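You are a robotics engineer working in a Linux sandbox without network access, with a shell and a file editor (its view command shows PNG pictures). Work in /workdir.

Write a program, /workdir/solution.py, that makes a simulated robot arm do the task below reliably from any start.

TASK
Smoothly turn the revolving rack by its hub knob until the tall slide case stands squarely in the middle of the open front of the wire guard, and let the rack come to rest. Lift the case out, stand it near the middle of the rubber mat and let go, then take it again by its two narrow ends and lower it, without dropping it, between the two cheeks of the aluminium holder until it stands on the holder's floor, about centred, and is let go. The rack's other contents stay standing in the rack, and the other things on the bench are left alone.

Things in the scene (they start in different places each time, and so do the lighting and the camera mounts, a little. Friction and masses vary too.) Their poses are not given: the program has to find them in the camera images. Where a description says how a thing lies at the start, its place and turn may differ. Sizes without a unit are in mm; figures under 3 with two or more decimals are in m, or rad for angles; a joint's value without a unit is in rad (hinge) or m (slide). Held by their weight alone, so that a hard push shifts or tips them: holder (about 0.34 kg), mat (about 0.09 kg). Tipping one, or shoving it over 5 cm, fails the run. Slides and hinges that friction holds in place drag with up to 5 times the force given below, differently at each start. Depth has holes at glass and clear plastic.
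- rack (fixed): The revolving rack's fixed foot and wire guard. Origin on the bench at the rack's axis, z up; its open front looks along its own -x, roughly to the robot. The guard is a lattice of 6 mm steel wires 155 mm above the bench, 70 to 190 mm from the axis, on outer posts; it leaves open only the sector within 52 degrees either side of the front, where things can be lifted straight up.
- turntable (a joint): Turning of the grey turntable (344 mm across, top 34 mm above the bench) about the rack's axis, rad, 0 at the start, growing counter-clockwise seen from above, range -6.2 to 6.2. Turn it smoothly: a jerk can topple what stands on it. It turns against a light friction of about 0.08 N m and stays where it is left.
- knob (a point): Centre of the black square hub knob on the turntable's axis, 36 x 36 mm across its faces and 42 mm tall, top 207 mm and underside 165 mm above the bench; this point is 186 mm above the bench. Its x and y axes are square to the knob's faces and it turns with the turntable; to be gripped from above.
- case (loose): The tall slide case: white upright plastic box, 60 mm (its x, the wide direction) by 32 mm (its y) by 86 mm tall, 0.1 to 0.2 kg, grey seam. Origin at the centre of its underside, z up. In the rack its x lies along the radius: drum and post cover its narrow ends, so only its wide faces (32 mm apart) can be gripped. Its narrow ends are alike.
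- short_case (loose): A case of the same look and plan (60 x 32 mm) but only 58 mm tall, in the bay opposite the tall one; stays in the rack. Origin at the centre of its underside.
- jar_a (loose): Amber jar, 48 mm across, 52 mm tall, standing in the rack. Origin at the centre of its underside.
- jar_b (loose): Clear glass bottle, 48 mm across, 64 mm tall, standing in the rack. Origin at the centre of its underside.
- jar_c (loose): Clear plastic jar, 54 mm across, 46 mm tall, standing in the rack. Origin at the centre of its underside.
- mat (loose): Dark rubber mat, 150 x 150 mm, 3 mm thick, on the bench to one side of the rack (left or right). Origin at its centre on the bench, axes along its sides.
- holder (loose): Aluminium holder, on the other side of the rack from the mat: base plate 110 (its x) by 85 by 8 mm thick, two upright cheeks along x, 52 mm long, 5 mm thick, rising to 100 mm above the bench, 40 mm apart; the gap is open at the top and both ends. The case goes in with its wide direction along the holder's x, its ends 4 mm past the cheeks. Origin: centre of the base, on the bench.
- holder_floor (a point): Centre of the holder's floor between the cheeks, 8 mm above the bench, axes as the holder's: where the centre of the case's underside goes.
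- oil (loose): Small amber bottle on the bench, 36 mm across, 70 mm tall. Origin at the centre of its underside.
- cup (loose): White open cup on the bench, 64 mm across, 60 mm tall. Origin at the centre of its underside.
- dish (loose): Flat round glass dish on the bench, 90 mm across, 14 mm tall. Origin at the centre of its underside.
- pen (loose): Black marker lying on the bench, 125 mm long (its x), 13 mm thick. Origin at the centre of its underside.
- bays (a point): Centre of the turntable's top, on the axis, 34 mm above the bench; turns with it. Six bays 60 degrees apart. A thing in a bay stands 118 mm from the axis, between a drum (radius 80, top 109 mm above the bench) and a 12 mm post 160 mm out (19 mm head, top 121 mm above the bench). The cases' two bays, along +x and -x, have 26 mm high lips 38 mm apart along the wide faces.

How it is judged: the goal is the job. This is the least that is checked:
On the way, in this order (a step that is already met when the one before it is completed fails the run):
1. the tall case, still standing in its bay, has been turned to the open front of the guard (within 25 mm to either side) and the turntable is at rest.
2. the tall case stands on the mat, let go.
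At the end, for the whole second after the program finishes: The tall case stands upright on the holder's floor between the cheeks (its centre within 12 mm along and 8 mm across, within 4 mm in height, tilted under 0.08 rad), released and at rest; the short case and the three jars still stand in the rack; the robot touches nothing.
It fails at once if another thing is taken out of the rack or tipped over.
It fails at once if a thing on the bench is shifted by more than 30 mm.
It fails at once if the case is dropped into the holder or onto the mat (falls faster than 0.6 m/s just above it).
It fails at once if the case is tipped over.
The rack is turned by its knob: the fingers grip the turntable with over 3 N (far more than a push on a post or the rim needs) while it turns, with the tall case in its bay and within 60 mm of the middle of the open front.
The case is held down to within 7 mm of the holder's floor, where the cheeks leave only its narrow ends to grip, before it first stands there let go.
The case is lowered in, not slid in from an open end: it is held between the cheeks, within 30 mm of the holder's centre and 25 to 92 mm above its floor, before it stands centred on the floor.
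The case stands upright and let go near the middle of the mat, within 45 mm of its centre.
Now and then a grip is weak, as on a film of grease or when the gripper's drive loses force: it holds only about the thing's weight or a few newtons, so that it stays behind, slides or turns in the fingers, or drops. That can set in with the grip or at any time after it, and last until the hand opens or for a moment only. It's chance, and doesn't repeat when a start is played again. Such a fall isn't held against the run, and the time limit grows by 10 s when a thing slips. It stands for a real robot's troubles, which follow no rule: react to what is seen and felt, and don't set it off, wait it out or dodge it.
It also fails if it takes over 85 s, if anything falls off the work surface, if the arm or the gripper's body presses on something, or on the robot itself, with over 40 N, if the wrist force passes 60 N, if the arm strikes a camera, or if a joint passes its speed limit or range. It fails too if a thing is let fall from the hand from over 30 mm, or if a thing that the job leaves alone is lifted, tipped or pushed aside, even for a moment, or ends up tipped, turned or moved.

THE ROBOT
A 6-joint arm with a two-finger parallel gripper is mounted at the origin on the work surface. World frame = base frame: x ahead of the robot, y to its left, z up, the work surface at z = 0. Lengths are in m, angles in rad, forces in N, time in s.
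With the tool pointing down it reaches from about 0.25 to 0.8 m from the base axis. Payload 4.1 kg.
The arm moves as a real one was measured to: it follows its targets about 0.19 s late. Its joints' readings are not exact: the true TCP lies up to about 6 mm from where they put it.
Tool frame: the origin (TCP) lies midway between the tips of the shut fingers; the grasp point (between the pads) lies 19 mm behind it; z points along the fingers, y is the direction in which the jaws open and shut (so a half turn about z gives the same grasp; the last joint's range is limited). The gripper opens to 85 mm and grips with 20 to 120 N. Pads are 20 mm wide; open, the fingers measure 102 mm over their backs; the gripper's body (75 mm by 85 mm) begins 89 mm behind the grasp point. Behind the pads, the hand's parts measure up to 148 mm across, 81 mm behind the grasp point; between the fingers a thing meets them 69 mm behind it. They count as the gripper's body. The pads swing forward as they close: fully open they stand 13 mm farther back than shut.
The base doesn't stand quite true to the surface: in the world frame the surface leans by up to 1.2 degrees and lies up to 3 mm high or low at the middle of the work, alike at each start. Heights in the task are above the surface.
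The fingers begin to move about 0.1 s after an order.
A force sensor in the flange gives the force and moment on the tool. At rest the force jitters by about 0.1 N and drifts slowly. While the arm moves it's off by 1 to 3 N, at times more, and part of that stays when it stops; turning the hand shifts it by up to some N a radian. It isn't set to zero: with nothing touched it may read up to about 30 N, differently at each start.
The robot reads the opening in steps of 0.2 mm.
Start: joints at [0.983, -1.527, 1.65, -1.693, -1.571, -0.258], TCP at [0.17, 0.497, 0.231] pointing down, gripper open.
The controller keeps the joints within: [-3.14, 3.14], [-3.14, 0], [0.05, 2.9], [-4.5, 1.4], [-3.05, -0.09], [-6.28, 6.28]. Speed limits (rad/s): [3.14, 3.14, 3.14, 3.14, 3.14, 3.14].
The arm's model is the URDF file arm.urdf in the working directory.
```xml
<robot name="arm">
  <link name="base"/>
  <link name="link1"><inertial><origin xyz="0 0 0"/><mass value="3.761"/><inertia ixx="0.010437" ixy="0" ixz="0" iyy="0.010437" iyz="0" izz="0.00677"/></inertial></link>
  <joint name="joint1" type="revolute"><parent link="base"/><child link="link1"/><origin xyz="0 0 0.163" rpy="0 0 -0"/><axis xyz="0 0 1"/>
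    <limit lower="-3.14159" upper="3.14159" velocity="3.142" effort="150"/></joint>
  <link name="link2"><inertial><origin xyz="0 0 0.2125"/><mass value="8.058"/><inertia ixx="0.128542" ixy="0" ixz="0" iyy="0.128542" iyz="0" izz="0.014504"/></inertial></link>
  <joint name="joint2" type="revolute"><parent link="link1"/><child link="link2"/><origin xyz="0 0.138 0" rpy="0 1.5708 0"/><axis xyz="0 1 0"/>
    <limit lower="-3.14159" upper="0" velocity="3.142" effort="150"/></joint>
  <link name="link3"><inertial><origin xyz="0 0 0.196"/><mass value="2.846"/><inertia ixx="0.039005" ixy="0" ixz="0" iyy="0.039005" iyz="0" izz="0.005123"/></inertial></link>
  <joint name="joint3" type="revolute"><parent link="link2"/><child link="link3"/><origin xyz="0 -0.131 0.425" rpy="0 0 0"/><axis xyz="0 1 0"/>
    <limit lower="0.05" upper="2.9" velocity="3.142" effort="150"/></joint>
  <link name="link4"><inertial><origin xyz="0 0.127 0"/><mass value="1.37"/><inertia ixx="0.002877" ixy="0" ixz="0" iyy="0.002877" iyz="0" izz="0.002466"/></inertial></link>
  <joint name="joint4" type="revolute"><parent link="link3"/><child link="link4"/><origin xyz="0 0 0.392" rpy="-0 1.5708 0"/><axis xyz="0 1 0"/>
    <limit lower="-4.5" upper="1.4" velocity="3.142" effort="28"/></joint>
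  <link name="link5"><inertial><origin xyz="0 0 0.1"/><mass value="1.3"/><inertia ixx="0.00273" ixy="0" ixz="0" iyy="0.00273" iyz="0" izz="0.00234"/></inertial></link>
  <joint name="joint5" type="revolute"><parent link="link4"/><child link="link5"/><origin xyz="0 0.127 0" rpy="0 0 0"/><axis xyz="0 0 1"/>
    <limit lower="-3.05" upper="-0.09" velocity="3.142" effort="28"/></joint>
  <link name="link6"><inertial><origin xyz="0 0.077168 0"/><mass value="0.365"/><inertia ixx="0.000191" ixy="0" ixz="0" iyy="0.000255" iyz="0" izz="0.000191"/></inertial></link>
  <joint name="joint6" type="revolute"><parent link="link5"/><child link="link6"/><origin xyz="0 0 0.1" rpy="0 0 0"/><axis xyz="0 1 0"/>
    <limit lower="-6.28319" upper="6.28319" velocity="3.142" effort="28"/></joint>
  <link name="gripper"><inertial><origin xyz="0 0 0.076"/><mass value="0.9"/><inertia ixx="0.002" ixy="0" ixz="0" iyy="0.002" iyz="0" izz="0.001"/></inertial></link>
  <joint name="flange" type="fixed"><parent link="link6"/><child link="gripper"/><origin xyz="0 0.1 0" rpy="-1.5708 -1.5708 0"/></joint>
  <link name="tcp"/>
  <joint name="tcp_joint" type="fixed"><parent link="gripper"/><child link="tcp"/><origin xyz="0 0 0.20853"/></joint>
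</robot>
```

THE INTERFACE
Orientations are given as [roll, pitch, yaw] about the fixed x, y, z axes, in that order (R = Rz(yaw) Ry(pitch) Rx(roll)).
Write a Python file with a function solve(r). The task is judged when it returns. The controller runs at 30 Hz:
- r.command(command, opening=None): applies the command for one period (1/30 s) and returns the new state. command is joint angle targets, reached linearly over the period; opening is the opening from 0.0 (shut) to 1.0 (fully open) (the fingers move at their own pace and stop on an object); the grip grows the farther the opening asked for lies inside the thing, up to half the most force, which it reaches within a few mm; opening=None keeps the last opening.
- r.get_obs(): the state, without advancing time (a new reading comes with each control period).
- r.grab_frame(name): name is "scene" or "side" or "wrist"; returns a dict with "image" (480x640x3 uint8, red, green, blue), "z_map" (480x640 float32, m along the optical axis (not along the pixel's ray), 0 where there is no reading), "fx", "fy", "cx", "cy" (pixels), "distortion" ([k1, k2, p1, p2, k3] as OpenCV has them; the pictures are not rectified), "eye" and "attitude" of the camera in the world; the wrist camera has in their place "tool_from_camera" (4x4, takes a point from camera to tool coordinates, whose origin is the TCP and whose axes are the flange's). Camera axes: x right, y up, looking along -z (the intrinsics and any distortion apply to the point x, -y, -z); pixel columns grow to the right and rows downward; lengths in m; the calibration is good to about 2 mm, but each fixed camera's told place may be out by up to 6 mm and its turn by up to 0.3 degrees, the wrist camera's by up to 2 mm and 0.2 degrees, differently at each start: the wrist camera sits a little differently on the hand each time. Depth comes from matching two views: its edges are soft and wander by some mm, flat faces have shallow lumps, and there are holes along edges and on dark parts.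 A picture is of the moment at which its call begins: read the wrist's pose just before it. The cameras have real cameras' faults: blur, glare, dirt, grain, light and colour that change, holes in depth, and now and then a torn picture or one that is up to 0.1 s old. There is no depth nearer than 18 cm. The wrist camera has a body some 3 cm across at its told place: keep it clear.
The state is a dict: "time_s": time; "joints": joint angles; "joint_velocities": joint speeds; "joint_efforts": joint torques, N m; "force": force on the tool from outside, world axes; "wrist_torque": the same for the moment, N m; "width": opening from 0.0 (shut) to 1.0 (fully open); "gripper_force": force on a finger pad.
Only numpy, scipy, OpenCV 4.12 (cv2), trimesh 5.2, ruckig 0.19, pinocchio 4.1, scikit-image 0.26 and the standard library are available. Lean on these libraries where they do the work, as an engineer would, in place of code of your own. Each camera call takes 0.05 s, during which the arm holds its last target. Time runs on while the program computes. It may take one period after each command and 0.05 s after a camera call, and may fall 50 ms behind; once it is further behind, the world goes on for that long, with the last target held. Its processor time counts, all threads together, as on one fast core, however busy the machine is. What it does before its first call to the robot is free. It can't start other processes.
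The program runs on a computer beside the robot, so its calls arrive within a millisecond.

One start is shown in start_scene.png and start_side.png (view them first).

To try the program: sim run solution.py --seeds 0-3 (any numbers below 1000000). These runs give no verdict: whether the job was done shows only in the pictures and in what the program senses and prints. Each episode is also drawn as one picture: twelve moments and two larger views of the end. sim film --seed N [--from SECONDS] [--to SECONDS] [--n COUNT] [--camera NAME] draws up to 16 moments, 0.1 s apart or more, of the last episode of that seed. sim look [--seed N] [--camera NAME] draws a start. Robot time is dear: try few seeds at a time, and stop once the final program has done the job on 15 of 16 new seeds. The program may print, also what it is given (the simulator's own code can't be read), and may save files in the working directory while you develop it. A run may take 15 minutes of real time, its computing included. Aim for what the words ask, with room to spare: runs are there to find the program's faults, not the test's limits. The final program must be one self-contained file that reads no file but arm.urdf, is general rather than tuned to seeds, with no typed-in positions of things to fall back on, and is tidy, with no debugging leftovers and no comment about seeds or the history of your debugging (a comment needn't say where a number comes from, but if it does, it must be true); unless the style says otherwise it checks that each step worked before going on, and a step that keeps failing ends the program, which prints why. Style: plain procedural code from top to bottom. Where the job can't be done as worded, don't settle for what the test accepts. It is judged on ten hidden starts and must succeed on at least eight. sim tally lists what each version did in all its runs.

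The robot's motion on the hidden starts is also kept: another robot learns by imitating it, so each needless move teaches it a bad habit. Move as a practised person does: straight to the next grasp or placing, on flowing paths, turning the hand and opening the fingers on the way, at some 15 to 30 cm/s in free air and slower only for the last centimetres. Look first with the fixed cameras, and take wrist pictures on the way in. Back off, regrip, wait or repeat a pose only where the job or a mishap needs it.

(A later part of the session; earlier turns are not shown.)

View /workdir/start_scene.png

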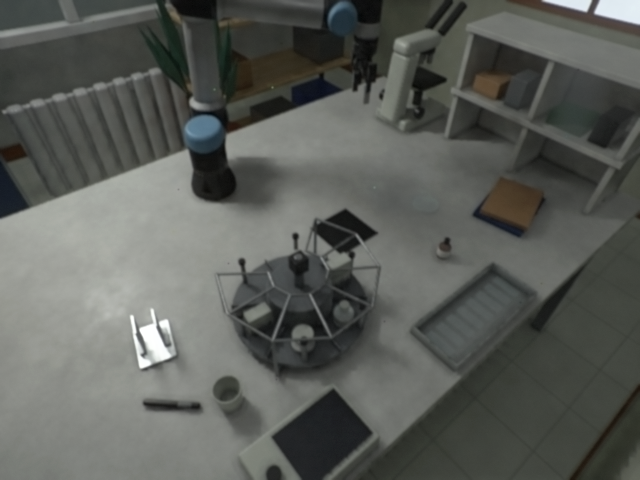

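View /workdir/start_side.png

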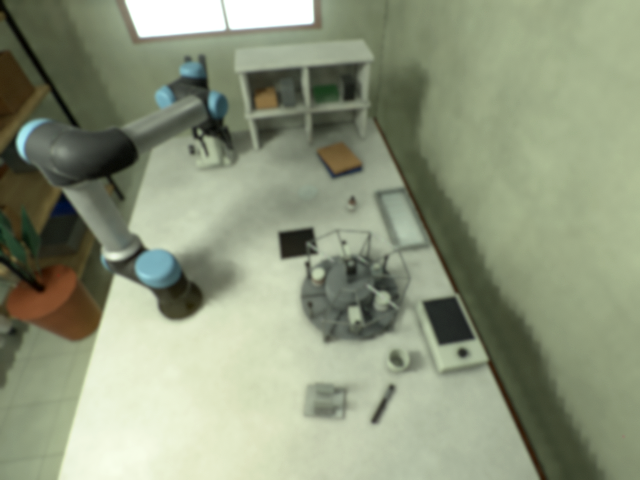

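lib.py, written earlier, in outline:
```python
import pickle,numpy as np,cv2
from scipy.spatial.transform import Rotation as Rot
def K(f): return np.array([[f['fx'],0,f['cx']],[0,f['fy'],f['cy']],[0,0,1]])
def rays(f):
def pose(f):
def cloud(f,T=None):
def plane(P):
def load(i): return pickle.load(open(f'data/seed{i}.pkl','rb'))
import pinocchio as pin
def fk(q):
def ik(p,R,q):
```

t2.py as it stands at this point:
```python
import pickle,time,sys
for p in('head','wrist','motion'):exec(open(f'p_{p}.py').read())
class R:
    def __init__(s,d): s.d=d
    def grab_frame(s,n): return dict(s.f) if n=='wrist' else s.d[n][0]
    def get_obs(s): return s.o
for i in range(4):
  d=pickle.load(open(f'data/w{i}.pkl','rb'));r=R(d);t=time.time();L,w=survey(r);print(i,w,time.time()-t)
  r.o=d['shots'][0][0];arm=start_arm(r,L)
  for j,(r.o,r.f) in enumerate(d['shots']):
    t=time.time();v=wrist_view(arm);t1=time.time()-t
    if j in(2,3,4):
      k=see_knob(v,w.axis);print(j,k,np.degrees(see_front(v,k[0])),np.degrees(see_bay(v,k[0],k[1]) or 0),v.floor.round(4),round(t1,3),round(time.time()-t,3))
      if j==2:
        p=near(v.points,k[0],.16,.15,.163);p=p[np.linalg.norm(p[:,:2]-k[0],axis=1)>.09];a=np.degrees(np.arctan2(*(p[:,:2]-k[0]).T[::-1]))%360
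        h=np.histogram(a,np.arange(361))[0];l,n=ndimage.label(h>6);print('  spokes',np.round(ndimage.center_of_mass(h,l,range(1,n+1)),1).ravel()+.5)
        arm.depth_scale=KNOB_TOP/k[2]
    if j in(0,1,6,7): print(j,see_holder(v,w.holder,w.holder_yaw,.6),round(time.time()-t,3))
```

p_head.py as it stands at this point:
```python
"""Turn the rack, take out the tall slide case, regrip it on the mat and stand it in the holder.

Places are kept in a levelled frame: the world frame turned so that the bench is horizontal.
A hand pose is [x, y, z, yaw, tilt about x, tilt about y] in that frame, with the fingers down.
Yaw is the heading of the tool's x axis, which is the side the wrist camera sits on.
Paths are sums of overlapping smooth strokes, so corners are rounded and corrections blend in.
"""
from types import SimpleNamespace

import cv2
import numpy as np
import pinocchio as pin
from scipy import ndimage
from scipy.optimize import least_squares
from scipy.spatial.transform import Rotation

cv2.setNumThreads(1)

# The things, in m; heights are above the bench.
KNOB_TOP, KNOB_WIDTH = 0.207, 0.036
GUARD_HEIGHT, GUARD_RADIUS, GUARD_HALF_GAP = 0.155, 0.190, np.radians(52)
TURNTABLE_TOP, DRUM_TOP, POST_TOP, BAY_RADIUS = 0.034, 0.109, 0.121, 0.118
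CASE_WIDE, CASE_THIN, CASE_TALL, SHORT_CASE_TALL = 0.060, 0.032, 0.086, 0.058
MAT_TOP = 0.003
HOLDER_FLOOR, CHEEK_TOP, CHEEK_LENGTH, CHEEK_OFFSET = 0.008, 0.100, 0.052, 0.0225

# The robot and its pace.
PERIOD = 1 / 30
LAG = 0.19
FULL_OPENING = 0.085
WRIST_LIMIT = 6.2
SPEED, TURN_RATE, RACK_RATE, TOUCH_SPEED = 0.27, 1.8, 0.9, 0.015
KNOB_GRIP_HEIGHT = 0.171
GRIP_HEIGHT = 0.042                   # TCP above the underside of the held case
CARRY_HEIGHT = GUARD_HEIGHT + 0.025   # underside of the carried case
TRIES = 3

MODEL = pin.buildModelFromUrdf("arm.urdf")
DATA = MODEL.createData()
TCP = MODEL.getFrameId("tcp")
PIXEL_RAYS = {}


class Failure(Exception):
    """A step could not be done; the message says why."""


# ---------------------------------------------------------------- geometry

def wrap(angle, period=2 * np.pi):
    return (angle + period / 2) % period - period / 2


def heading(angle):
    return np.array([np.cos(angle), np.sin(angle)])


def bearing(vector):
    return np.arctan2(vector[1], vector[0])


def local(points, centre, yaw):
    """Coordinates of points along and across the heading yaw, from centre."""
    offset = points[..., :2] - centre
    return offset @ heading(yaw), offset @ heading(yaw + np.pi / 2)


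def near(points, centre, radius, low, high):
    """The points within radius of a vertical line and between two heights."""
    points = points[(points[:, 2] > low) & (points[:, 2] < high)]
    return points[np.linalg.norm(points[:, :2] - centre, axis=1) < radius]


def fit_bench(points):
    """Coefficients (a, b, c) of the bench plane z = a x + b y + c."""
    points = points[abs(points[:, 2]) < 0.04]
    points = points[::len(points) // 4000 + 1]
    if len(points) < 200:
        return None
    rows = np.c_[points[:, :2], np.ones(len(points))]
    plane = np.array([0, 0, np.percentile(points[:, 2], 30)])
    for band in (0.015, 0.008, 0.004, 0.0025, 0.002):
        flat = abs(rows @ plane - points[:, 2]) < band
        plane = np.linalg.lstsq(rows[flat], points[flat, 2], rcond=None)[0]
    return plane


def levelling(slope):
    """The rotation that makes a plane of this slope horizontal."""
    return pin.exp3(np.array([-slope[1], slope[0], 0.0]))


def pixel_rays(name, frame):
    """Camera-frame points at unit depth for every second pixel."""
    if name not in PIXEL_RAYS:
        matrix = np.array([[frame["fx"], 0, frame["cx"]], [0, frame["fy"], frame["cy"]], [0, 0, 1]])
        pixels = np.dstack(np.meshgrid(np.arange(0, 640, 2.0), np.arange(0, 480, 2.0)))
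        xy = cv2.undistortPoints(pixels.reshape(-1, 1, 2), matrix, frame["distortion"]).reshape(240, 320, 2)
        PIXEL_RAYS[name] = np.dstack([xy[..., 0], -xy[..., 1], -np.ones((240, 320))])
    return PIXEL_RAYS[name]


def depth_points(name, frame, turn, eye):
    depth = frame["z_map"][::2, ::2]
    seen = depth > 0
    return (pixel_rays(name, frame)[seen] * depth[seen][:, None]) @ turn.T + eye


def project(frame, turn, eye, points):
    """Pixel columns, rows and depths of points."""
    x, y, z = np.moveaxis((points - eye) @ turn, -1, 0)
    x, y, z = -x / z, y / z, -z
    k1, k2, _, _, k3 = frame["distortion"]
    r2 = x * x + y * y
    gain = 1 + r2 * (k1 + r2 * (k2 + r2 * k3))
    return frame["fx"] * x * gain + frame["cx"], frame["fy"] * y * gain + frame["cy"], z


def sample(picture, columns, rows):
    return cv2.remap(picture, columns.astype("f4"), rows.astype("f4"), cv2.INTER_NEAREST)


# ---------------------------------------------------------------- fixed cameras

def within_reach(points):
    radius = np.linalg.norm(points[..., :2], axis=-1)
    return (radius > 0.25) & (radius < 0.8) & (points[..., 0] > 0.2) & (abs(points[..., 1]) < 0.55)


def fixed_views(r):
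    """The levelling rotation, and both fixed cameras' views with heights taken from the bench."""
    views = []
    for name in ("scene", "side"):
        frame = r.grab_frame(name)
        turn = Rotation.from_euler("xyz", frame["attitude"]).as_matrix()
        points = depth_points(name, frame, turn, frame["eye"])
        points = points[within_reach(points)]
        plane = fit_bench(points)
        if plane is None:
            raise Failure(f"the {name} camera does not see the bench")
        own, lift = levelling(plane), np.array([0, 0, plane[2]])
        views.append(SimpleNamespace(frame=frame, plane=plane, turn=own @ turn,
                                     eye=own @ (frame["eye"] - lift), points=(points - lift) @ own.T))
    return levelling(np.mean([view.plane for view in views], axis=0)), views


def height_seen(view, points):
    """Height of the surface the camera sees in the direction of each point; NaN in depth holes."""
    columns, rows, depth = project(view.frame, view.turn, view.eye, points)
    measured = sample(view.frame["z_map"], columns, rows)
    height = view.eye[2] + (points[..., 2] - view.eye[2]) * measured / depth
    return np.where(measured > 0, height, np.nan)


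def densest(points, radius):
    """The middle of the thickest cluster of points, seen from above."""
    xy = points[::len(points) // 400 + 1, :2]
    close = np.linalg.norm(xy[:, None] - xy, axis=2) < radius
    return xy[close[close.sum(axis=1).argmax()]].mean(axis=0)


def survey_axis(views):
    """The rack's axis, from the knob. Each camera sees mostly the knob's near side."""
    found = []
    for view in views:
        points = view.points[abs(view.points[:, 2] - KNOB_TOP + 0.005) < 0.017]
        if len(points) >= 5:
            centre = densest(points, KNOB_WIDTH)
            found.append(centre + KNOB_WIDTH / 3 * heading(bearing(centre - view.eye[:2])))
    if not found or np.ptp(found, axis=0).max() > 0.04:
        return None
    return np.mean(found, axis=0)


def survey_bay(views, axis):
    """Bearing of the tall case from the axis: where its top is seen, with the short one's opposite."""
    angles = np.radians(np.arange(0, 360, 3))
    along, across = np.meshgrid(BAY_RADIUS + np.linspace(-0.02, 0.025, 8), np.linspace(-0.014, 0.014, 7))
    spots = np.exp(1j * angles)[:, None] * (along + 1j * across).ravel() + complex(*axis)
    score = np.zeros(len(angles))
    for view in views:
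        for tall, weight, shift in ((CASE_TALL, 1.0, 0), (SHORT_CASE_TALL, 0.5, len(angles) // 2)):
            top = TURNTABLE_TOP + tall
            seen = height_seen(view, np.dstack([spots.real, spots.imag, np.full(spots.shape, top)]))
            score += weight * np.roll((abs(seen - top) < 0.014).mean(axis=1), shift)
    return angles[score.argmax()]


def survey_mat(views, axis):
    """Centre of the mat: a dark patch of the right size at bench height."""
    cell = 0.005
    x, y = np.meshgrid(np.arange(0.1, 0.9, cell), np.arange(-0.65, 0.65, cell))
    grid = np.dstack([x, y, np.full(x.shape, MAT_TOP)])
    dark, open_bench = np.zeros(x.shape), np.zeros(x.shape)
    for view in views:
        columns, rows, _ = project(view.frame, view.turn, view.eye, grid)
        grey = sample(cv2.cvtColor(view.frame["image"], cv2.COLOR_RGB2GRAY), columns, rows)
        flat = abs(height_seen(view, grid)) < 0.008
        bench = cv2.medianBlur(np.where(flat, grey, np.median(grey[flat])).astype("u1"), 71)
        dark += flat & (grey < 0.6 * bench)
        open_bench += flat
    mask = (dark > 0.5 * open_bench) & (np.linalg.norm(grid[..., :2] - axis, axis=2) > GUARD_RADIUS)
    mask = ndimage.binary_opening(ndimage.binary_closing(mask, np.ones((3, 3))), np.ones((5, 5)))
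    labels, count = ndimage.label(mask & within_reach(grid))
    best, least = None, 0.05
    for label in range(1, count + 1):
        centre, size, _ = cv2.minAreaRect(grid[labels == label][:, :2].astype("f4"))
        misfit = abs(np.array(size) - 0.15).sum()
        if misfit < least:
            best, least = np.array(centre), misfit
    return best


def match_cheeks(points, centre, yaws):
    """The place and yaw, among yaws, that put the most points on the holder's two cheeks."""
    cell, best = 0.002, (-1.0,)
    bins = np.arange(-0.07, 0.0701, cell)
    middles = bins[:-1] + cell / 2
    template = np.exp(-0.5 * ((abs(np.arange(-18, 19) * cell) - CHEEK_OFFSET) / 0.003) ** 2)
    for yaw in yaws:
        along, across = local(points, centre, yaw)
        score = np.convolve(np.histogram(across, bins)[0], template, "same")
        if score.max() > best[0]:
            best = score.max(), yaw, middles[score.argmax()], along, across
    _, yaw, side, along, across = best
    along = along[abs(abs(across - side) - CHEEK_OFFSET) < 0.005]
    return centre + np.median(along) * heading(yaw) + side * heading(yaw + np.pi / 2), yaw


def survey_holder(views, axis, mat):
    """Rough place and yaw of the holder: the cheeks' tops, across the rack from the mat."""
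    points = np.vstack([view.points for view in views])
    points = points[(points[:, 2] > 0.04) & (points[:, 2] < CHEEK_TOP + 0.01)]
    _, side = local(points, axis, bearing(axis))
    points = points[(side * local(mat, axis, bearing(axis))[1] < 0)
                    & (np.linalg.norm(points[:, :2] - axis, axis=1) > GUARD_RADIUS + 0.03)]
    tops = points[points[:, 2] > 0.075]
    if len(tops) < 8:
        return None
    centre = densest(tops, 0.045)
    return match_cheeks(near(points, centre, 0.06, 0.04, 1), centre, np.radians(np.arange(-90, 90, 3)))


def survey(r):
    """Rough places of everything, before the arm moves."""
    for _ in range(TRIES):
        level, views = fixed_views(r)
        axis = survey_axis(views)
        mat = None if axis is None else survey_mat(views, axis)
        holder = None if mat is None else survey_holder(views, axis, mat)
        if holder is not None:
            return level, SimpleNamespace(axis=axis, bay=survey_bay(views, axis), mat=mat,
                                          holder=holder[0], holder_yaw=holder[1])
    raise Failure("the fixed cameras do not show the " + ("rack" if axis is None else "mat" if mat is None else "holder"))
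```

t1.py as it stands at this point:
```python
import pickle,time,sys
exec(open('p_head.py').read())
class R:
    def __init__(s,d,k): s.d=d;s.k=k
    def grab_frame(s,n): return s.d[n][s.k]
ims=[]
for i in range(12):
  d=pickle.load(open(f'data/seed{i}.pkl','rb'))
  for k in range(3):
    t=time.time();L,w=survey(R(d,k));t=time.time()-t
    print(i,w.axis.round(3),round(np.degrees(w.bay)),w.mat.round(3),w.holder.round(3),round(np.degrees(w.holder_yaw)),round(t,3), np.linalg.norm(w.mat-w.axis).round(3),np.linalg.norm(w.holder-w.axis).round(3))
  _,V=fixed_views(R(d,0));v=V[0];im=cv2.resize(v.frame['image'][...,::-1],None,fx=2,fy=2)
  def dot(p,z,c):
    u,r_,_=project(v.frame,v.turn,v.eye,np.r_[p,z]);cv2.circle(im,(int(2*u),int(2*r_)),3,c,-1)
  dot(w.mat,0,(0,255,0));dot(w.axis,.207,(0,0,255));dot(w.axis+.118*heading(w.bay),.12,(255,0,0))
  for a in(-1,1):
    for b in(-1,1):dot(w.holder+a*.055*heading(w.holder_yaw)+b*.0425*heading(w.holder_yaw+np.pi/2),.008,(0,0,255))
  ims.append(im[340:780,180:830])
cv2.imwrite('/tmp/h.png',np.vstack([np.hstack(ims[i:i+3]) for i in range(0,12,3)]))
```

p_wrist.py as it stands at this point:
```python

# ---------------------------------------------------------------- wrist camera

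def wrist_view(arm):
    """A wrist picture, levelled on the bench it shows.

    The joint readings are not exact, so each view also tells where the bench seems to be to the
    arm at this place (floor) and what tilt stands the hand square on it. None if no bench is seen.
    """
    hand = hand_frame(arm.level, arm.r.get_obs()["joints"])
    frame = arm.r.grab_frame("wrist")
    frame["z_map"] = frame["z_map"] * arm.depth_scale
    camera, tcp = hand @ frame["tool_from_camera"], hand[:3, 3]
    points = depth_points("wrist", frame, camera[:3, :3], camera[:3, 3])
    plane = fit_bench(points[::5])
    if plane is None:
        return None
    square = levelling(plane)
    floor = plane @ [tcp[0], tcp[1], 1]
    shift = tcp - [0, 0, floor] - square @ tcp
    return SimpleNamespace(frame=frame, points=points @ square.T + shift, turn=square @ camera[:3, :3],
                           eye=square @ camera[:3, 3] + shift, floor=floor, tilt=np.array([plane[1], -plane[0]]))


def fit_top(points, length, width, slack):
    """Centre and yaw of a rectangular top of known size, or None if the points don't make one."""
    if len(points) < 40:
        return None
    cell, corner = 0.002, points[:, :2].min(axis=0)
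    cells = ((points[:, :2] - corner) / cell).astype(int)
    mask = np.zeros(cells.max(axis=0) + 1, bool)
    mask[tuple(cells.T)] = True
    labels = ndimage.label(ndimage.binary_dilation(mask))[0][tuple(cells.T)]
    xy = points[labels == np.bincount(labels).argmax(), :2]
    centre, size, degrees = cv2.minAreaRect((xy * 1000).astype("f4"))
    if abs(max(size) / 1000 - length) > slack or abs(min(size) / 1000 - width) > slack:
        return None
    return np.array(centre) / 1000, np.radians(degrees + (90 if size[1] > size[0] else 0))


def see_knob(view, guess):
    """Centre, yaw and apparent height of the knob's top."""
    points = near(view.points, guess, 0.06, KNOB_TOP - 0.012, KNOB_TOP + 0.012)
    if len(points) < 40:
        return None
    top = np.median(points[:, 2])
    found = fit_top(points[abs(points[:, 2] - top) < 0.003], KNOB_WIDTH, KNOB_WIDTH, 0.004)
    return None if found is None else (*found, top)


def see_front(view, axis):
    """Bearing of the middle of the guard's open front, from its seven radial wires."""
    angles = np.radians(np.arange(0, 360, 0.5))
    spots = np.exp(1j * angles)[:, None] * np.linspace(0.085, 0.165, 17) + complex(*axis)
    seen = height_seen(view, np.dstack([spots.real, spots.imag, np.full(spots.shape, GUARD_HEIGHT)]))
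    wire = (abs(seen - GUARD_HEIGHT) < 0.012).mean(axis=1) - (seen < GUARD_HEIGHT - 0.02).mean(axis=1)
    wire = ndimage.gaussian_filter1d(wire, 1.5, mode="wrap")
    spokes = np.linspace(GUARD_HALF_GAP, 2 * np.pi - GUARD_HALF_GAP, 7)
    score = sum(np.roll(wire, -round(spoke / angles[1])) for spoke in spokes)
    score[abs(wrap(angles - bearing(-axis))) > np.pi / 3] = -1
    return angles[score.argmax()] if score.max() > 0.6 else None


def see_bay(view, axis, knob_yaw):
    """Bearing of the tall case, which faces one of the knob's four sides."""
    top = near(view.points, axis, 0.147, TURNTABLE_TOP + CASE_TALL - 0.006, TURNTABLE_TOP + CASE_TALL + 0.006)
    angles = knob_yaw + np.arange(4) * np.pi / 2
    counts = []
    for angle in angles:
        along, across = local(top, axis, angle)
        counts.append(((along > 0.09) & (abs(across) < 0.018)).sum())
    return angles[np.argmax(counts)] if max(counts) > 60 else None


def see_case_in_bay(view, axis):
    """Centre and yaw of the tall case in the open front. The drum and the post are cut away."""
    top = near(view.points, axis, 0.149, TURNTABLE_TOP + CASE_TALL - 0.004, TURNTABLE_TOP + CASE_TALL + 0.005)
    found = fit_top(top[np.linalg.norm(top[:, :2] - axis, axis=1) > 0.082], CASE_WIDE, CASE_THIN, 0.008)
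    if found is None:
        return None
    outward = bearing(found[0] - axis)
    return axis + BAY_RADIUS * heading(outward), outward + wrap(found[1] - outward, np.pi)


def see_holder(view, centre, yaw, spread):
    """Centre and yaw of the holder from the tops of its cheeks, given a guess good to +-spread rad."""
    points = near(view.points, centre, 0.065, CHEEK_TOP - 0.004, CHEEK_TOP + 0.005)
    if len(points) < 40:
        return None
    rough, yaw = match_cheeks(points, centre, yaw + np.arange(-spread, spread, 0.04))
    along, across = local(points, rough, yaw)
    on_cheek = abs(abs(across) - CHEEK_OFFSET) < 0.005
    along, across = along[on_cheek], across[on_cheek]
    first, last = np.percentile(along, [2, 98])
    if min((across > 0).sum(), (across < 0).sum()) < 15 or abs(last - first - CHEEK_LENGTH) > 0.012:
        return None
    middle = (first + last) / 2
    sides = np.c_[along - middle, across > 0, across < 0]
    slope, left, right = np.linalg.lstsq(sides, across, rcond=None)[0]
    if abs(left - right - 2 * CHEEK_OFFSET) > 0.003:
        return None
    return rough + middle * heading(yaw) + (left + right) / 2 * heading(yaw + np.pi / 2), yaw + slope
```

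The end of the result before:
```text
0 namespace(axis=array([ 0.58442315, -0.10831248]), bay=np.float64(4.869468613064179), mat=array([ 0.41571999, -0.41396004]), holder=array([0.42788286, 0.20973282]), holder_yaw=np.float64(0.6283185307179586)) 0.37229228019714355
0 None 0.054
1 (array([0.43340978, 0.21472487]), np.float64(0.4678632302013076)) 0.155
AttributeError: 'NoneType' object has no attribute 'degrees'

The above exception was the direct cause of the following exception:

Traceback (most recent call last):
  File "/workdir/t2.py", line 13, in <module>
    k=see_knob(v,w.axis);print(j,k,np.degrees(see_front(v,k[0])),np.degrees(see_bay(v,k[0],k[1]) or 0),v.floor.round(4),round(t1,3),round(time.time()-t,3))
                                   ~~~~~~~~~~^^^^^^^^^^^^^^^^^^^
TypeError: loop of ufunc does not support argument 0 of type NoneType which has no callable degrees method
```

```bash
cd /workdir; sed -i 's/np.degrees(see_front(v,k\[0\]))/np.degrees(see_front(v,k[0]) or 0)/' t2.py; OMP_NUM_THREADS=1 python t2.py
```

```text
0 namespace(axis=array([ 0.58442315, -0.10831248]), bay=np.float64(4.869468613064179), mat=array([ 0.41571999, -0.41396004]), holder=array([0.42788286, 0.20973282]), holder_yaw=np.float64(0.6283185307179586)) 0.25590944290161133
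0 None 0.036
1 (array([0.43340978, 0.21472487]), np.float64(0.4678632302013076)) 0.142
2 (array([ 0.58971667, -0.10915787]), np.float64(1.7411657658146404), np.float64(0.2067156448088136)) 0.0 0.0 0.0056 0.013 0.02
  spokes [  7.8  43.8  80.7 117.4 221.6]
3 (array([ 0.59044556, -0.11154614]), np.float64(1.7187914342981785), np.float64(0.20687607572361816)) 0.0 278.47949504852295 0.0055 0.029 0.036
4 (array([ 0.59026196, -0.11143782]), np.float64(0.20612763639721063), np.float64(0.2068668565800015)) 0.0 281.8102436065674 0.0056 0.053 0.06
6 None 0.015
7 None 0.061
Traceback (most recent call last):
  File "/workdir/t2.py", line 8, in <module>
    d=pickle.load(open(f'data/w{i}.pkl','rb'));r=R(d);t=time.time();L,w=survey(r);print(i,w,time.time()-t)
                                                                        ~~~~~~^^^
  File "<string>", line 254, in survey
Failure: the fixed cameras do not show the mat
```

```bash
cd /workdir; sed -i 's/GUARD_HALF_GAP, 7)/GUARD_HALF_GAP, 8)/; s/its seven radial/its eight radial/' p_wrist.py
cat > t3.py <<'E'
import pickle,time,sys
src=open('p_head.py').read().replace("    labels, count = ndimage.label(mask &","    DBG.append(np.hstack([dark*127,open_bench*127,mask*255]))\n    labels, count = ndimage.label(mask &")
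DBG=[];exec(src)
class R:
    def __init__(s,d): s.d=d
    def grab_frame(s,n): return s.d[n][0]
for n in['w1','seed1','seed8','w3']:
  d=pickle.load(open(f'data/{n}.pkl','rb'));L,V=fixed_views(R(d));a=survey_axis(V);print(survey_mat(V,a))
cv2.imwrite('/tmp/h.png',cv2.resize(np.vstack([np.hstack(DBG[:2]),np.hstack(DBG[2:])]),None,fx=2,fy=2,interpolation=0))
E
python t3.py
```

View /tmp/h.png

```text
None
[0.44538593 0.23947987]
[0.4025     0.18000001]
[0.37099668 0.20572385]
[ WARN:0@3.739] global loadsave.cpp:1063 imwrite_ Unsupported depth image for selected encoder is fallbacked to CV_8U.
```

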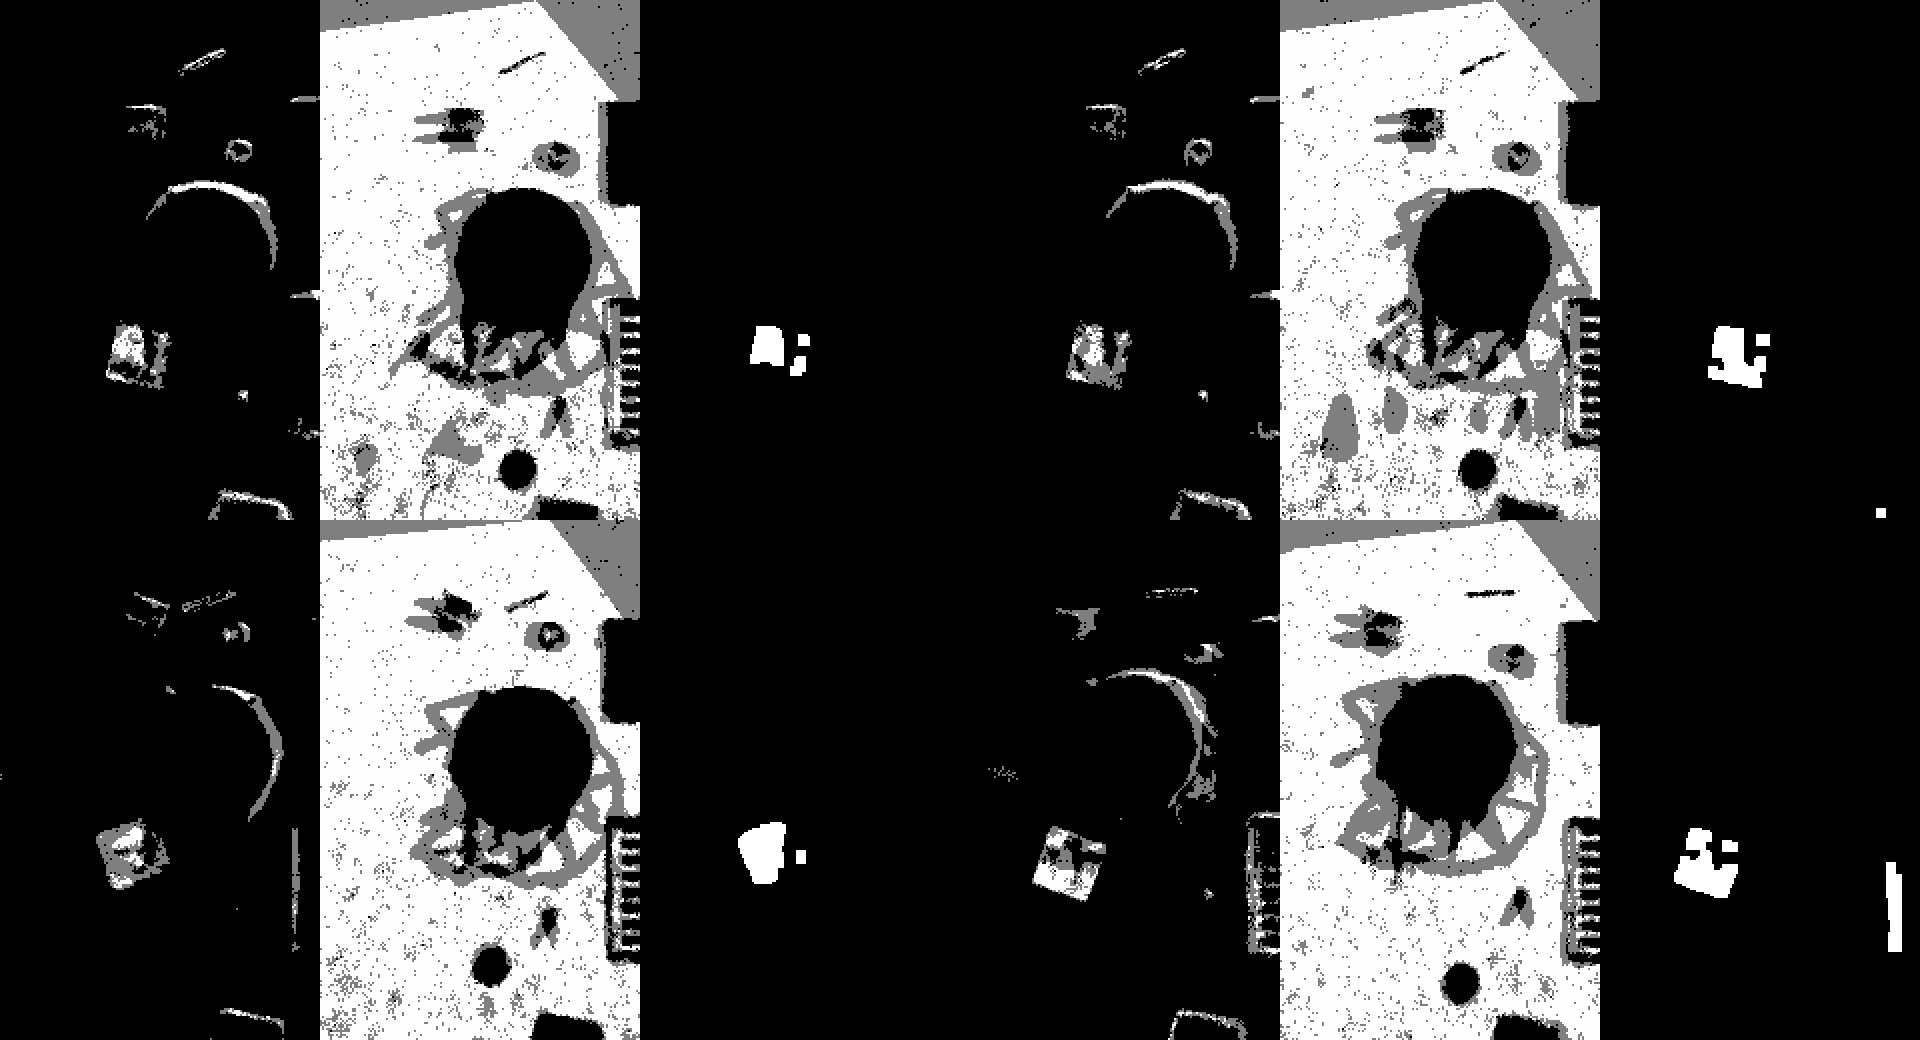

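```bash
cd /workdir; python - <<'E'
s=open('p_head.py').read()
a=s.index('def survey_mat');b=s.index('def match_cheeks')
s=s[:a]+'''def survey_mat(views, axis):
    """Centre of the mat: a dark square at bench height with light bench around it, partly hidden or not."""
    cell = 0.005
    x, y = np.meshgrid(np.arange(0.1, 0.9, cell), np.arange(-0.65, 0.65, cell))
    grid = np.dstack([x, y, np.full(x.shape, MAT_TOP)])
    darkness = np.zeros(x.shape, "f4")
    for view in views:
        columns, rows, _ = project(view.frame, view.turn, view.eye, grid)
        grey = sample(cv2.cvtColor(view.frame["image"], cv2.COLOR_RGB2GRAY), columns, rows)
        height = height_seen(view, grid)
        flat = abs(height) < 0.01
        bench = cv2.medianBlur(np.where(flat, grey, np.median(grey[flat])).astype("u1"), 71)
        dark = (grey < 0.65 * bench) & (grey > 0) & (flat | np.isnan(height))
        darkness += np.where(dark, 1, -1 * flat) / len(views)
    patch = np.dstack(np.meshgrid(*[np.arange(-27, 28) * cell] * 2))
    score = np.full(x.shape, -1.0)
    for yaw in np.radians(np.arange(0, 90, 15)):
        size = 2 * np.abs(local(patch, 0, yaw)).max(axis=0)
        inside, border = size < MAT_SIDE, (size > MAT_SIDE) & (size < MAT_SIDE + 0.04)
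        score = np.maximum(score, cv2.filter2D(darkness, -1, inside / inside.sum() - 0.5 * border / border.sum()))
    score[~within_reach(grid) | (np.linalg.norm(grid[..., :2] - axis, axis=2) < GUARD_RADIUS + 0.04)] = -1
    return grid.reshape(-1, 3)[score.argmax(), :2] if score.max() > 0.4 else None


'''+s[b:]
s=s.replace("MAT_TOP = 0.003","MAT_TOP, MAT_SIDE = 0.003, 0.150")
open('p_head.py','w').write(s)
E
cat > t3.py <<'E'
import pickle,time,sys
src=open('p_head.py').read().replace("    return grid.reshape(-1, 3)","    b=grid.reshape(-1,3)[score.argmax(),:2];print(score.max().round(2),score[np.linalg.norm(grid[...,:2]-b,axis=2)>.1].max().round(2),end=' ')\n    return grid.reshape(-1, 3)")
exec(src)
class R:
    def __init__(s,d): s.d=d
    def grab_frame(s,n): return s.d[n][0]
for n in['w1','w3']+[f'seed{i}' for i in range(12)]:
  d=pickle.load(open(f'data/{n}.pkl','rb'));L,V=fixed_views(R(d));a=survey_axis(V);print(n,survey_mat(V,a))
E
python t3.py; OMP_NUM_THREADS=1 python t2.py
```

```text
0.95 0.17 w1 [0.45 0.24]
1.13 0.12 w3 [0.37 0.21]
1.35 0.1 seed0 [ 0.415 -0.415]
0.95 0.22 seed1 [0.45 0.24]
1.23 -0.01 seed2 [0.355 0.25 ]
1.1 0.11 seed3 [0.37  0.205]
1.35 0.22 seed4 [ 0.465 -0.31 ]
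1.42 0.14 seed5 [ 0.36 -0.29]
1.13 0.13 seed6 [0.405 0.29 ]
1.39 0.41 seed7 [ 0.45  -0.385]
1.01 0.02 seed8 [0.43 0.18]
1.39 0.09 seed9 [ 0.35 -0.26]
1.32 0.21 seed10 [0.385 0.305]
1.18 0.37 seed11 [0.44 0.2 ]
0 namespace(axis=array([ 0.58442315, -0.10831248]), bay=np.float64(4.869468613064179), mat=array([ 0.415, -0.415]), holder=array([0.42788286, 0.20973282]), holder_yaw=np.float64(0.6283185307179586)) 0.22990703582763672
0 None 0.03
1 (array([0.43340978, 0.21472487]), np.float64(0.4678632302013076)) 0.019
2 (array([ 0.58971667, -0.10915787]), np.float64(1.7411657658146404), np.float64(0.2067156448088136)) 169.5 0.0 0.0056 0.011 0.017
  spokes [  7.8  43.8  80.7 117.4 221.6]
3 (array([ 0.59044556, -0.11154614]), np.float64(1.7187914342981785), np.float64(0.20687607572361816)) 169.5 278.47949504852295 0.0055 0.012 0.018
4 (array([ 0.59026196, -0.11143782]), np.float64(0.20612763639721063), np.float64(0.2068668565800015)) 169.5 281.8102436065674 0.0056 0.011 0.017
6 None 0.016
7 None 0.014
1 namespace(axis=array([ 0.60967101, -0.01130219]), bay=np.float64(4.76474885794452), mat=array([0.45, 0.24]), holder=array([ 0.45403438, -0.34371528]), holder_yaw=np.float64(0.0)) 0.34844446182250977
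0 None 0.013
1 None 0.014
2 (array([ 0.61187866, -0.01380027]), np.float64(1.611392564089034), np.float64(0.20689043540641272)) 190.5 0.0 0.0022 0.011 0.017
  spokes [ 28.5  65.  102.1 138.9 243.  352.3]
3 (array([ 0.61234607, -0.01664246]), np.float64(1.6264057768720843), np.float64(0.20713157671120644)) 191.0 273.1861867904663 0.0022 0.012 0.019
4 (array([ 0.61190735, -0.01667398]), np.float64(0.053047072989611206), np.float64(0.2070300387705483)) 191.0 273.03937339782715 0.0023 0.013 0.02
6 (array([ 0.45809323, -0.34136691]), np.float64(0.03872206621292949)) 0.017
7 (array([ 0.45628524, -0.34292929]), np.float64(0.04180166451745886)) 0.018
2 namespace(axis=array([ 0.5244891 , -0.08265568]), bay=np.float64(3.9793506945470716), mat=array([0.35, 0.25]), holder=array([ 0.38771717, -0.38797972]), holder_yaw=np.float64(0.0)) 0.17818713188171387
0 None 0.012
1 None 0.013
2 (array([ 0.52573175, -0.08760917]), np.float64(2.3158344170302487), np.float64(0.20496653254309352)) 171.0 222.68753814697266 0.0055 0.012 0.018
  spokes [  9.1  45.5  82.1 119.1 223.3]
3 (array([ 0.52654144, -0.08980556]), np.float64(0.7305953015906614), np.float64(0.20703078648739434)) 171.0 221.86002731323242 0.001 0.013 0.019
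4 (array([ 0.52659497, -0.09066269]), np.float64(0.7558055168386513), np.float64(0.20701059559171073)) 171.0 223.3044662475586 0.0011 0.011 0.018
6 None 0.016
7 (array([ 0.38631739, -0.38960429]), np.float64(0.11326037616904507)) 0.018
3 namespace(axis=array([ 0.52118721, -0.0947126 ]), bay=np.float64(1.0471975511965976), mat=array([0.37, 0.21]), holder=array([ 0.35498004, -0.38228659]), holder_yaw=np.float64(0.2617993877991494)) 0.19826102256774902
0 None 0.013
1 None 0.013
2 (array([ 0.52462311, -0.09682658]), np.float64(2.618162589246551), np.float64(0.20654672242614222)) 182.0 420.0096664428711 0.0024 0.011 0.016
  spokes [ 20.2  57.2  93.7 130.4 234.7 343.8]
3 (array([ 0.52434973, -0.09844513]), np.float64(1.0818326269633507), np.float64(0.2071538191693983)) 182.5 61.98444366455078 0.0012 0.012 0.018
4 (array([ 0.52359668, -0.09875134]), np.float64(1.1013110537552175), np.float64(0.20711480430121001)) 182.5 63.1004753112793 0.0011 0.012 0.018
6 (array([ 0.35904144, -0.38028283]), np.float64(0.2703826494097803)) 0.017
7 (array([ 0.35784114, -0.38189357]), np.float64(0.30002062332605567)) 0.018
```

```bash
cd /workdir; cat > p_task.py <<'E'

def look(arm):
    view = wrist_view(arm)
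    arm.floor, arm.tilt = view.floor, view.tilt
    return view


def solve(r):
    level, scene = survey(r)
    arm = start_arm(r, level)
    yaw = wrap(scene.bay)
    end = move(arm, scene.axis, 0.31, yaw)
    run(arm, end - 0.1)
    view = look(arm)
    axis, knob_yaw, top = see_knob(view, scene.axis)
    arm.depth_scale = KNOB_TOP / top
    front = see_front(view, axis)
    bay = see_bay(view, axis, knob_yaw)
    print("look1", axis, knob_yaw, top, front, bay, scene)
    yaw += wrap(bay - yaw)
    end = move(arm, axis, None, yaw, duration=0.4)
    down = move(arm, height=KNOB_GRIP_HEIGHT, duration=1.3)
    run(arm, end + 0.25)
    view = wrist_view(arm)
    axis, knob_yaw, top = see_knob(view, axis)
    print("look2", axis, knob_yaw, top, see_front(view, axis), actual(arm))
    yaw += wrap(knob_yaw - yaw, np.pi / 2)
    move(arm, axis, None, yaw, duration=0.4)
    arm.opening = 0.06
    run(arm, down + 0.1)
    arm.opening = 0.033
    run(arm, arm.clock + 0.6)
    turn = wrap(front - yaw)
    end = move(arm, yaw=yaw + turn, duration=abs(turn) / RACK_RATE + 0.7, ramp=0.7)
    run(arm, end + 0.3)
    view = look(arm)
    centre, cyaw = see_case_in_bay(view, axis)
    print("turned", see_front(view, axis), centre, cyaw, bearing(centre - axis), actual(arm))
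    arm.opening = 0.06
    run(arm, arm.clock + 0.3)
    yaw = yaw + turn
    yaw += wrap(cyaw - yaw)
    move(arm, centre, None, yaw, duration=0.95)
    end = move(arm, height=TURNTABLE_TOP + GRIP_HEIGHT, duration=0.9, delay=0.55)
    run(arm, end + 0.1)
    arm.opening = 0.029
    run(arm, arm.clock + 0.6)
    wrist_view(arm)
    end = move(arm, height=CARRY_HEIGHT + GRIP_HEIGHT)
    run(arm, end - 0.3)
    end = move(arm, scene.mat)
    run(arm, arm.clock + 0.3)
    wrist_view(arm)
    run(arm, end - 0.4)
    look(arm)
    end = move(arm, height=MAT_TOP + GRIP_HEIGHT + 0.005)
    run(arm, end + 0.1)
    f0 = arm.obs["force"][2]
    end = move(arm, height=MAT_TOP + GRIP_HEIGHT - 0.005, duration=0.8, ramp=0.05)
    while arm.clock < end + 0.3 and arm.obs["force"][2] - f0 < 4:
        step(arm)
    print("touch", arm.clock, actual(arm), arm.target[2] - arm.floor)
    arm.origin, arm.strokes = arm.target.copy(), []
    arm.origin[2] = actual(arm)[2] + arm.floor
    wrist_view(arm)
    arm.opening = FULL_OPENING
    run(arm, arm.clock + 0.5)
    wrist_view(arm)
    yaw += np.pi / 2 * np.sign(wrap(bearing(scene.holder - scene.mat) - yaw))
    end = move(arm, yaw=yaw)
    run(arm, end + 0.15)
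    wrist_view(arm)
    arm.opening = 0.057
    run(arm, arm.clock + 0.6)
    wrist_view(arm)
    end = move(arm, height=CARRY_HEIGHT + GRIP_HEIGHT)
    run(arm, end - 0.5)
    yaw += wrap(scene.holder_yaw + np.pi / 2 - yaw, np.pi)
    end = move(arm, scene.holder, None, yaw)
    run(arm, end - 0.5)
    view = look(arm)
    centre, hyaw = see_holder(view, scene.holder, scene.holder_yaw, 0.6)
    print("holder", centre, hyaw, actual(arm))
    yaw += wrap(hyaw + np.pi / 2 - yaw, np.pi)
    move(arm, centre, None, yaw, duration=0.5)
    end = move(arm, height=CHEEK_TOP + GRIP_HEIGHT + 0.015)
    for _ in range(3):
        run(arm, arm.clock + 0.25)
        print("  ", see_holder(wrist_view(arm), centre, hyaw, 0.1), actual(arm))
    run(arm, end + 0.3)
    wrist_view(arm)
    end = move(arm, height=HOLDER_FLOOR + GRIP_HEIGHT + 0.005, duration=1.6)
    run(arm, end + 0.1)
    f0 = arm.obs["force"][2]
    end = move(arm, height=HOLDER_FLOOR + GRIP_HEIGHT - 0.005, duration=0.8, ramp=0.05)
    while arm.clock < end + 0.3 and arm.obs["force"][2] - f0 < 4:
        step(arm)
    print("touch", arm.clock, actual(arm), arm.target[2] - arm.floor)
    arm.origin, arm.strokes = arm.target.copy(), []
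    arm.origin[2] = actual(arm)[2] + arm.floor
    arm.opening = FULL_OPENING
    run(arm, arm.clock + 0.4)
    end = move(arm, height=0.17)
    run(arm, end + 0.3)
    wrist_view(arm)
E
cat > p_dev.py <<'E'


_solve = solve
def solve(r):
    import pickle, os, traceback, hashlib
    rec = {'log': [], 'frames': []}
    class W:
        def get_obs(s): return r.get_obs()
        def command(s, q, opening=None):
            o = r.command(q, opening); rec['log'].append((np.array(q), opening, o)); return o
        def grab_frame(s, n):
            o = r.get_obs(); f = r.grab_frame(n); rec['frames'].append((n, o, dict(f))); return f
    try:
        _solve(W())
    except Exception:
        print(traceback.format_exc())
    name = hashlib.md5(rec['frames'][0][2]['eye'].tobytes()).hexdigest()[:6]
    print('REC', name, 'end time', round(r.get_obs()['time_s'], 1))
    pickle.dump(rec, open(f'data/r_{name}.pkl', 'wb'))
E
cat > mk.sh <<'E'
cat p_head.py p_wrist.py p_motion.py p_task.py > solution.py; cat solution.py p_dev.py > dev.py
E
cat > show.py <<'E'
from lib import *
import sys
d=pickle.load(open(f'data/r_{sys.argv[1]}.pkl','rb'));ims=[]
fr=[x for x in d['frames'] if x[0]=='wrist']
sel=eval(sys.argv[2]) if len(sys.argv)>2 else range(len(fr))
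for j in sel:
    n,o,f=fr[j];T=fk(o['joints'])@f['tool_from_camera'];P,m=cloud(f,T)
    h=P[...,2]-((P[...,:2]-[.5,0])@[.016,.02]+.004)
    c=cv2.applyColorMap(np.clip(h/.25*255,0,255).astype('u1'),cv2.COLORMAP_TURBO);c[~m]=0
    im=np.hstack([f['image'][...,::-1],c]);cv2.putText(im,f"{j} t={o['time_s']:.1f}",(5,30),0,1,(0,0,255),2);ims.append(im)
k=2 if len(ims)<=6 else 3
while len(ims)%k: ims.append(ims[0]*0)
im=np.vstack([np.hstack(ims[i:i+k]) for i in range(0,len(ims),k)])
cv2.imwrite('/tmp/w.png',cv2.resize(im,None,fx=2000/im.shape[1],fy=2000/im.shape[1],interpolation=cv2.INTER_AREA))
E
cat > tr.py <<'E'
from lib import *
import sys
d=pickle.load(open(f'data/r_{sys.argv[1]}.pkl','rb'));a,b,k=float(sys.argv[2]),float(sys.argv[3]),int(sys.argv[4])
np.set_printoptions(suppress=True,linewidth=200)
for q,op,o in d['log'][::k]:
  if a<=o['time_s']<=b:
    T=fk(o['joints']);print(f"{o['time_s']:.2f}",(fk(q)[:3,3]*1e3).round(1),(T[:3,3]*1e3).round(1),f"y{np.arctan2(T[1,0],T[0,0]):.2f} op{op*85:.0f} w{o['width']*85:.1f} g{o['gripper_force']:.0f}",o['force'].round(1),o['wrist_torque'].round(2))
E
sh mk.sh; sim run dev.py --seeds 0,3
```

```text
seed 0: ran (28.81 s, 0.31 s of it while the program computed)
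  peaks (forces smoothed over 0.04 s; joint_speed as a share of its limit): {'wrist_N': 16.42, 'joint_speed': 0.57}
  printed:
    look1 [ 0.58948883 -0.11165381] 1.7538563941991407 0.20648530134999135 2.9583330821303884 4.895449047788934 namespace(axis=array([ 0.58423353, -0.10932135]), bay=np.float64(4.869468613064179), mat=array([ 0.415, -0.415]), holder=array([0.42917077, 0.20963448]), holder_yaw=np.float64(0.47123889803846897))
    look2 [ 0.59023328 -0.11179303] 1.7141312186409192 0.207098951884774 2.9583330821303884 [ 0.58968934 -0.11172507  0.26162695 -1.38834905]
    turned 2.949606435870417 [ 0.47385616 -0.09229004] 2.9693481827150654 2.9755511715436977 [ 0.59154636 -0.11192869  0.17273233 -3.32377407]
    touch 15.599999999999957 [ 0.41499723 -0.41499131  0.04007053 -3.31378394] 0.04000000000000001
    holder [0.43331984 0.21057736] 0.4575789052201494 [ 0.4277      0.10167327  0.22373389 -4.35221369]
       (array([0.43488968, 0.21219816]), np.float64(0.4653891623186443)) [ 0.42936859  0.16257539  0.22208169 -4.29058976]
       (array([0.43361674, 0.21197732]), np.float64(0.4777661652344339)) [ 0.43251927  0.20171341  0.19860047 -4.25908633]
       (array([0.43325659, 0.21191554]), np.float64(0.4593080536087424)) [ 0.43325945  0.20988113  0.16577477 -4.25506459]
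    touch 25.316666666667075 [ 0.43331107  0.21057426  0.04510493 -4.25483664] 0.045000000000000005
    REC 10e3e2 end time 27.5
seed 3: ran (26.27 s, 0.27 s of it while the program computed)
  peaks (forces smoothed over 0.04 s; joint_speed as a share of its limit): {'wrist_N': 34.09, 'joint_speed': 0.57}
  printed:
    look1 [ 0.52409912 -0.09681318] 1.0794886457299175 0.20649355482008244 3.1852258848896513 1.0794886457299175 namespace(axis=array([ 0.52093201, -0.09484346]), bay=np.float64(1.0471975511965976), mat=array([0.37 , 0.205]), holder=array([ 0.35536491, -0.3820412 ]), holder_yaw=np.float64(0.2617993877991494))
    look2 [ 0.52450824 -0.09726181] 1.118975734686686 0.20718123773386393 3.1852258848896513 [ 0.52436715 -0.09689117  0.26388189  1.07878021]
    turned 3.1852258848896513 [ 0.40651495 -0.09852055] -3.1156907779560066 -3.1309251661889594 [ 0.52415147 -0.09755378  0.1725697   3.18398065]
    touch 14.433333333333293 [0.37002045 0.20497461 0.05074141 3.16747129] 0.04900000000000001
    holder [ 0.35770567 -0.3810613 ] 0.28659404904562513 [ 0.35882429 -0.27557322  0.22318644  4.93146557]
       (array([ 0.35728452, -0.38224832]), np.float64(0.29755187323926163)) [ 0.35732462 -0.33632097  0.22150699  4.95785775]
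       None [ 0.35742879 -0.37360806  0.19773285  4.98751255]
       None [ 0.35761366 -0.38039459  0.1653492   4.9978896 ]
    touch 22.883333333333614 [ 0.35782933 -0.38133244  0.05599268  4.99898559] 0.05486966592701473
    REC 7f43c8 end time 25.0
seed 0 drawn, picture: /workdir/pics/film_18_0.png
seed 3 drawn, picture: /workdir/pics/film_18_3.png
2 run
```

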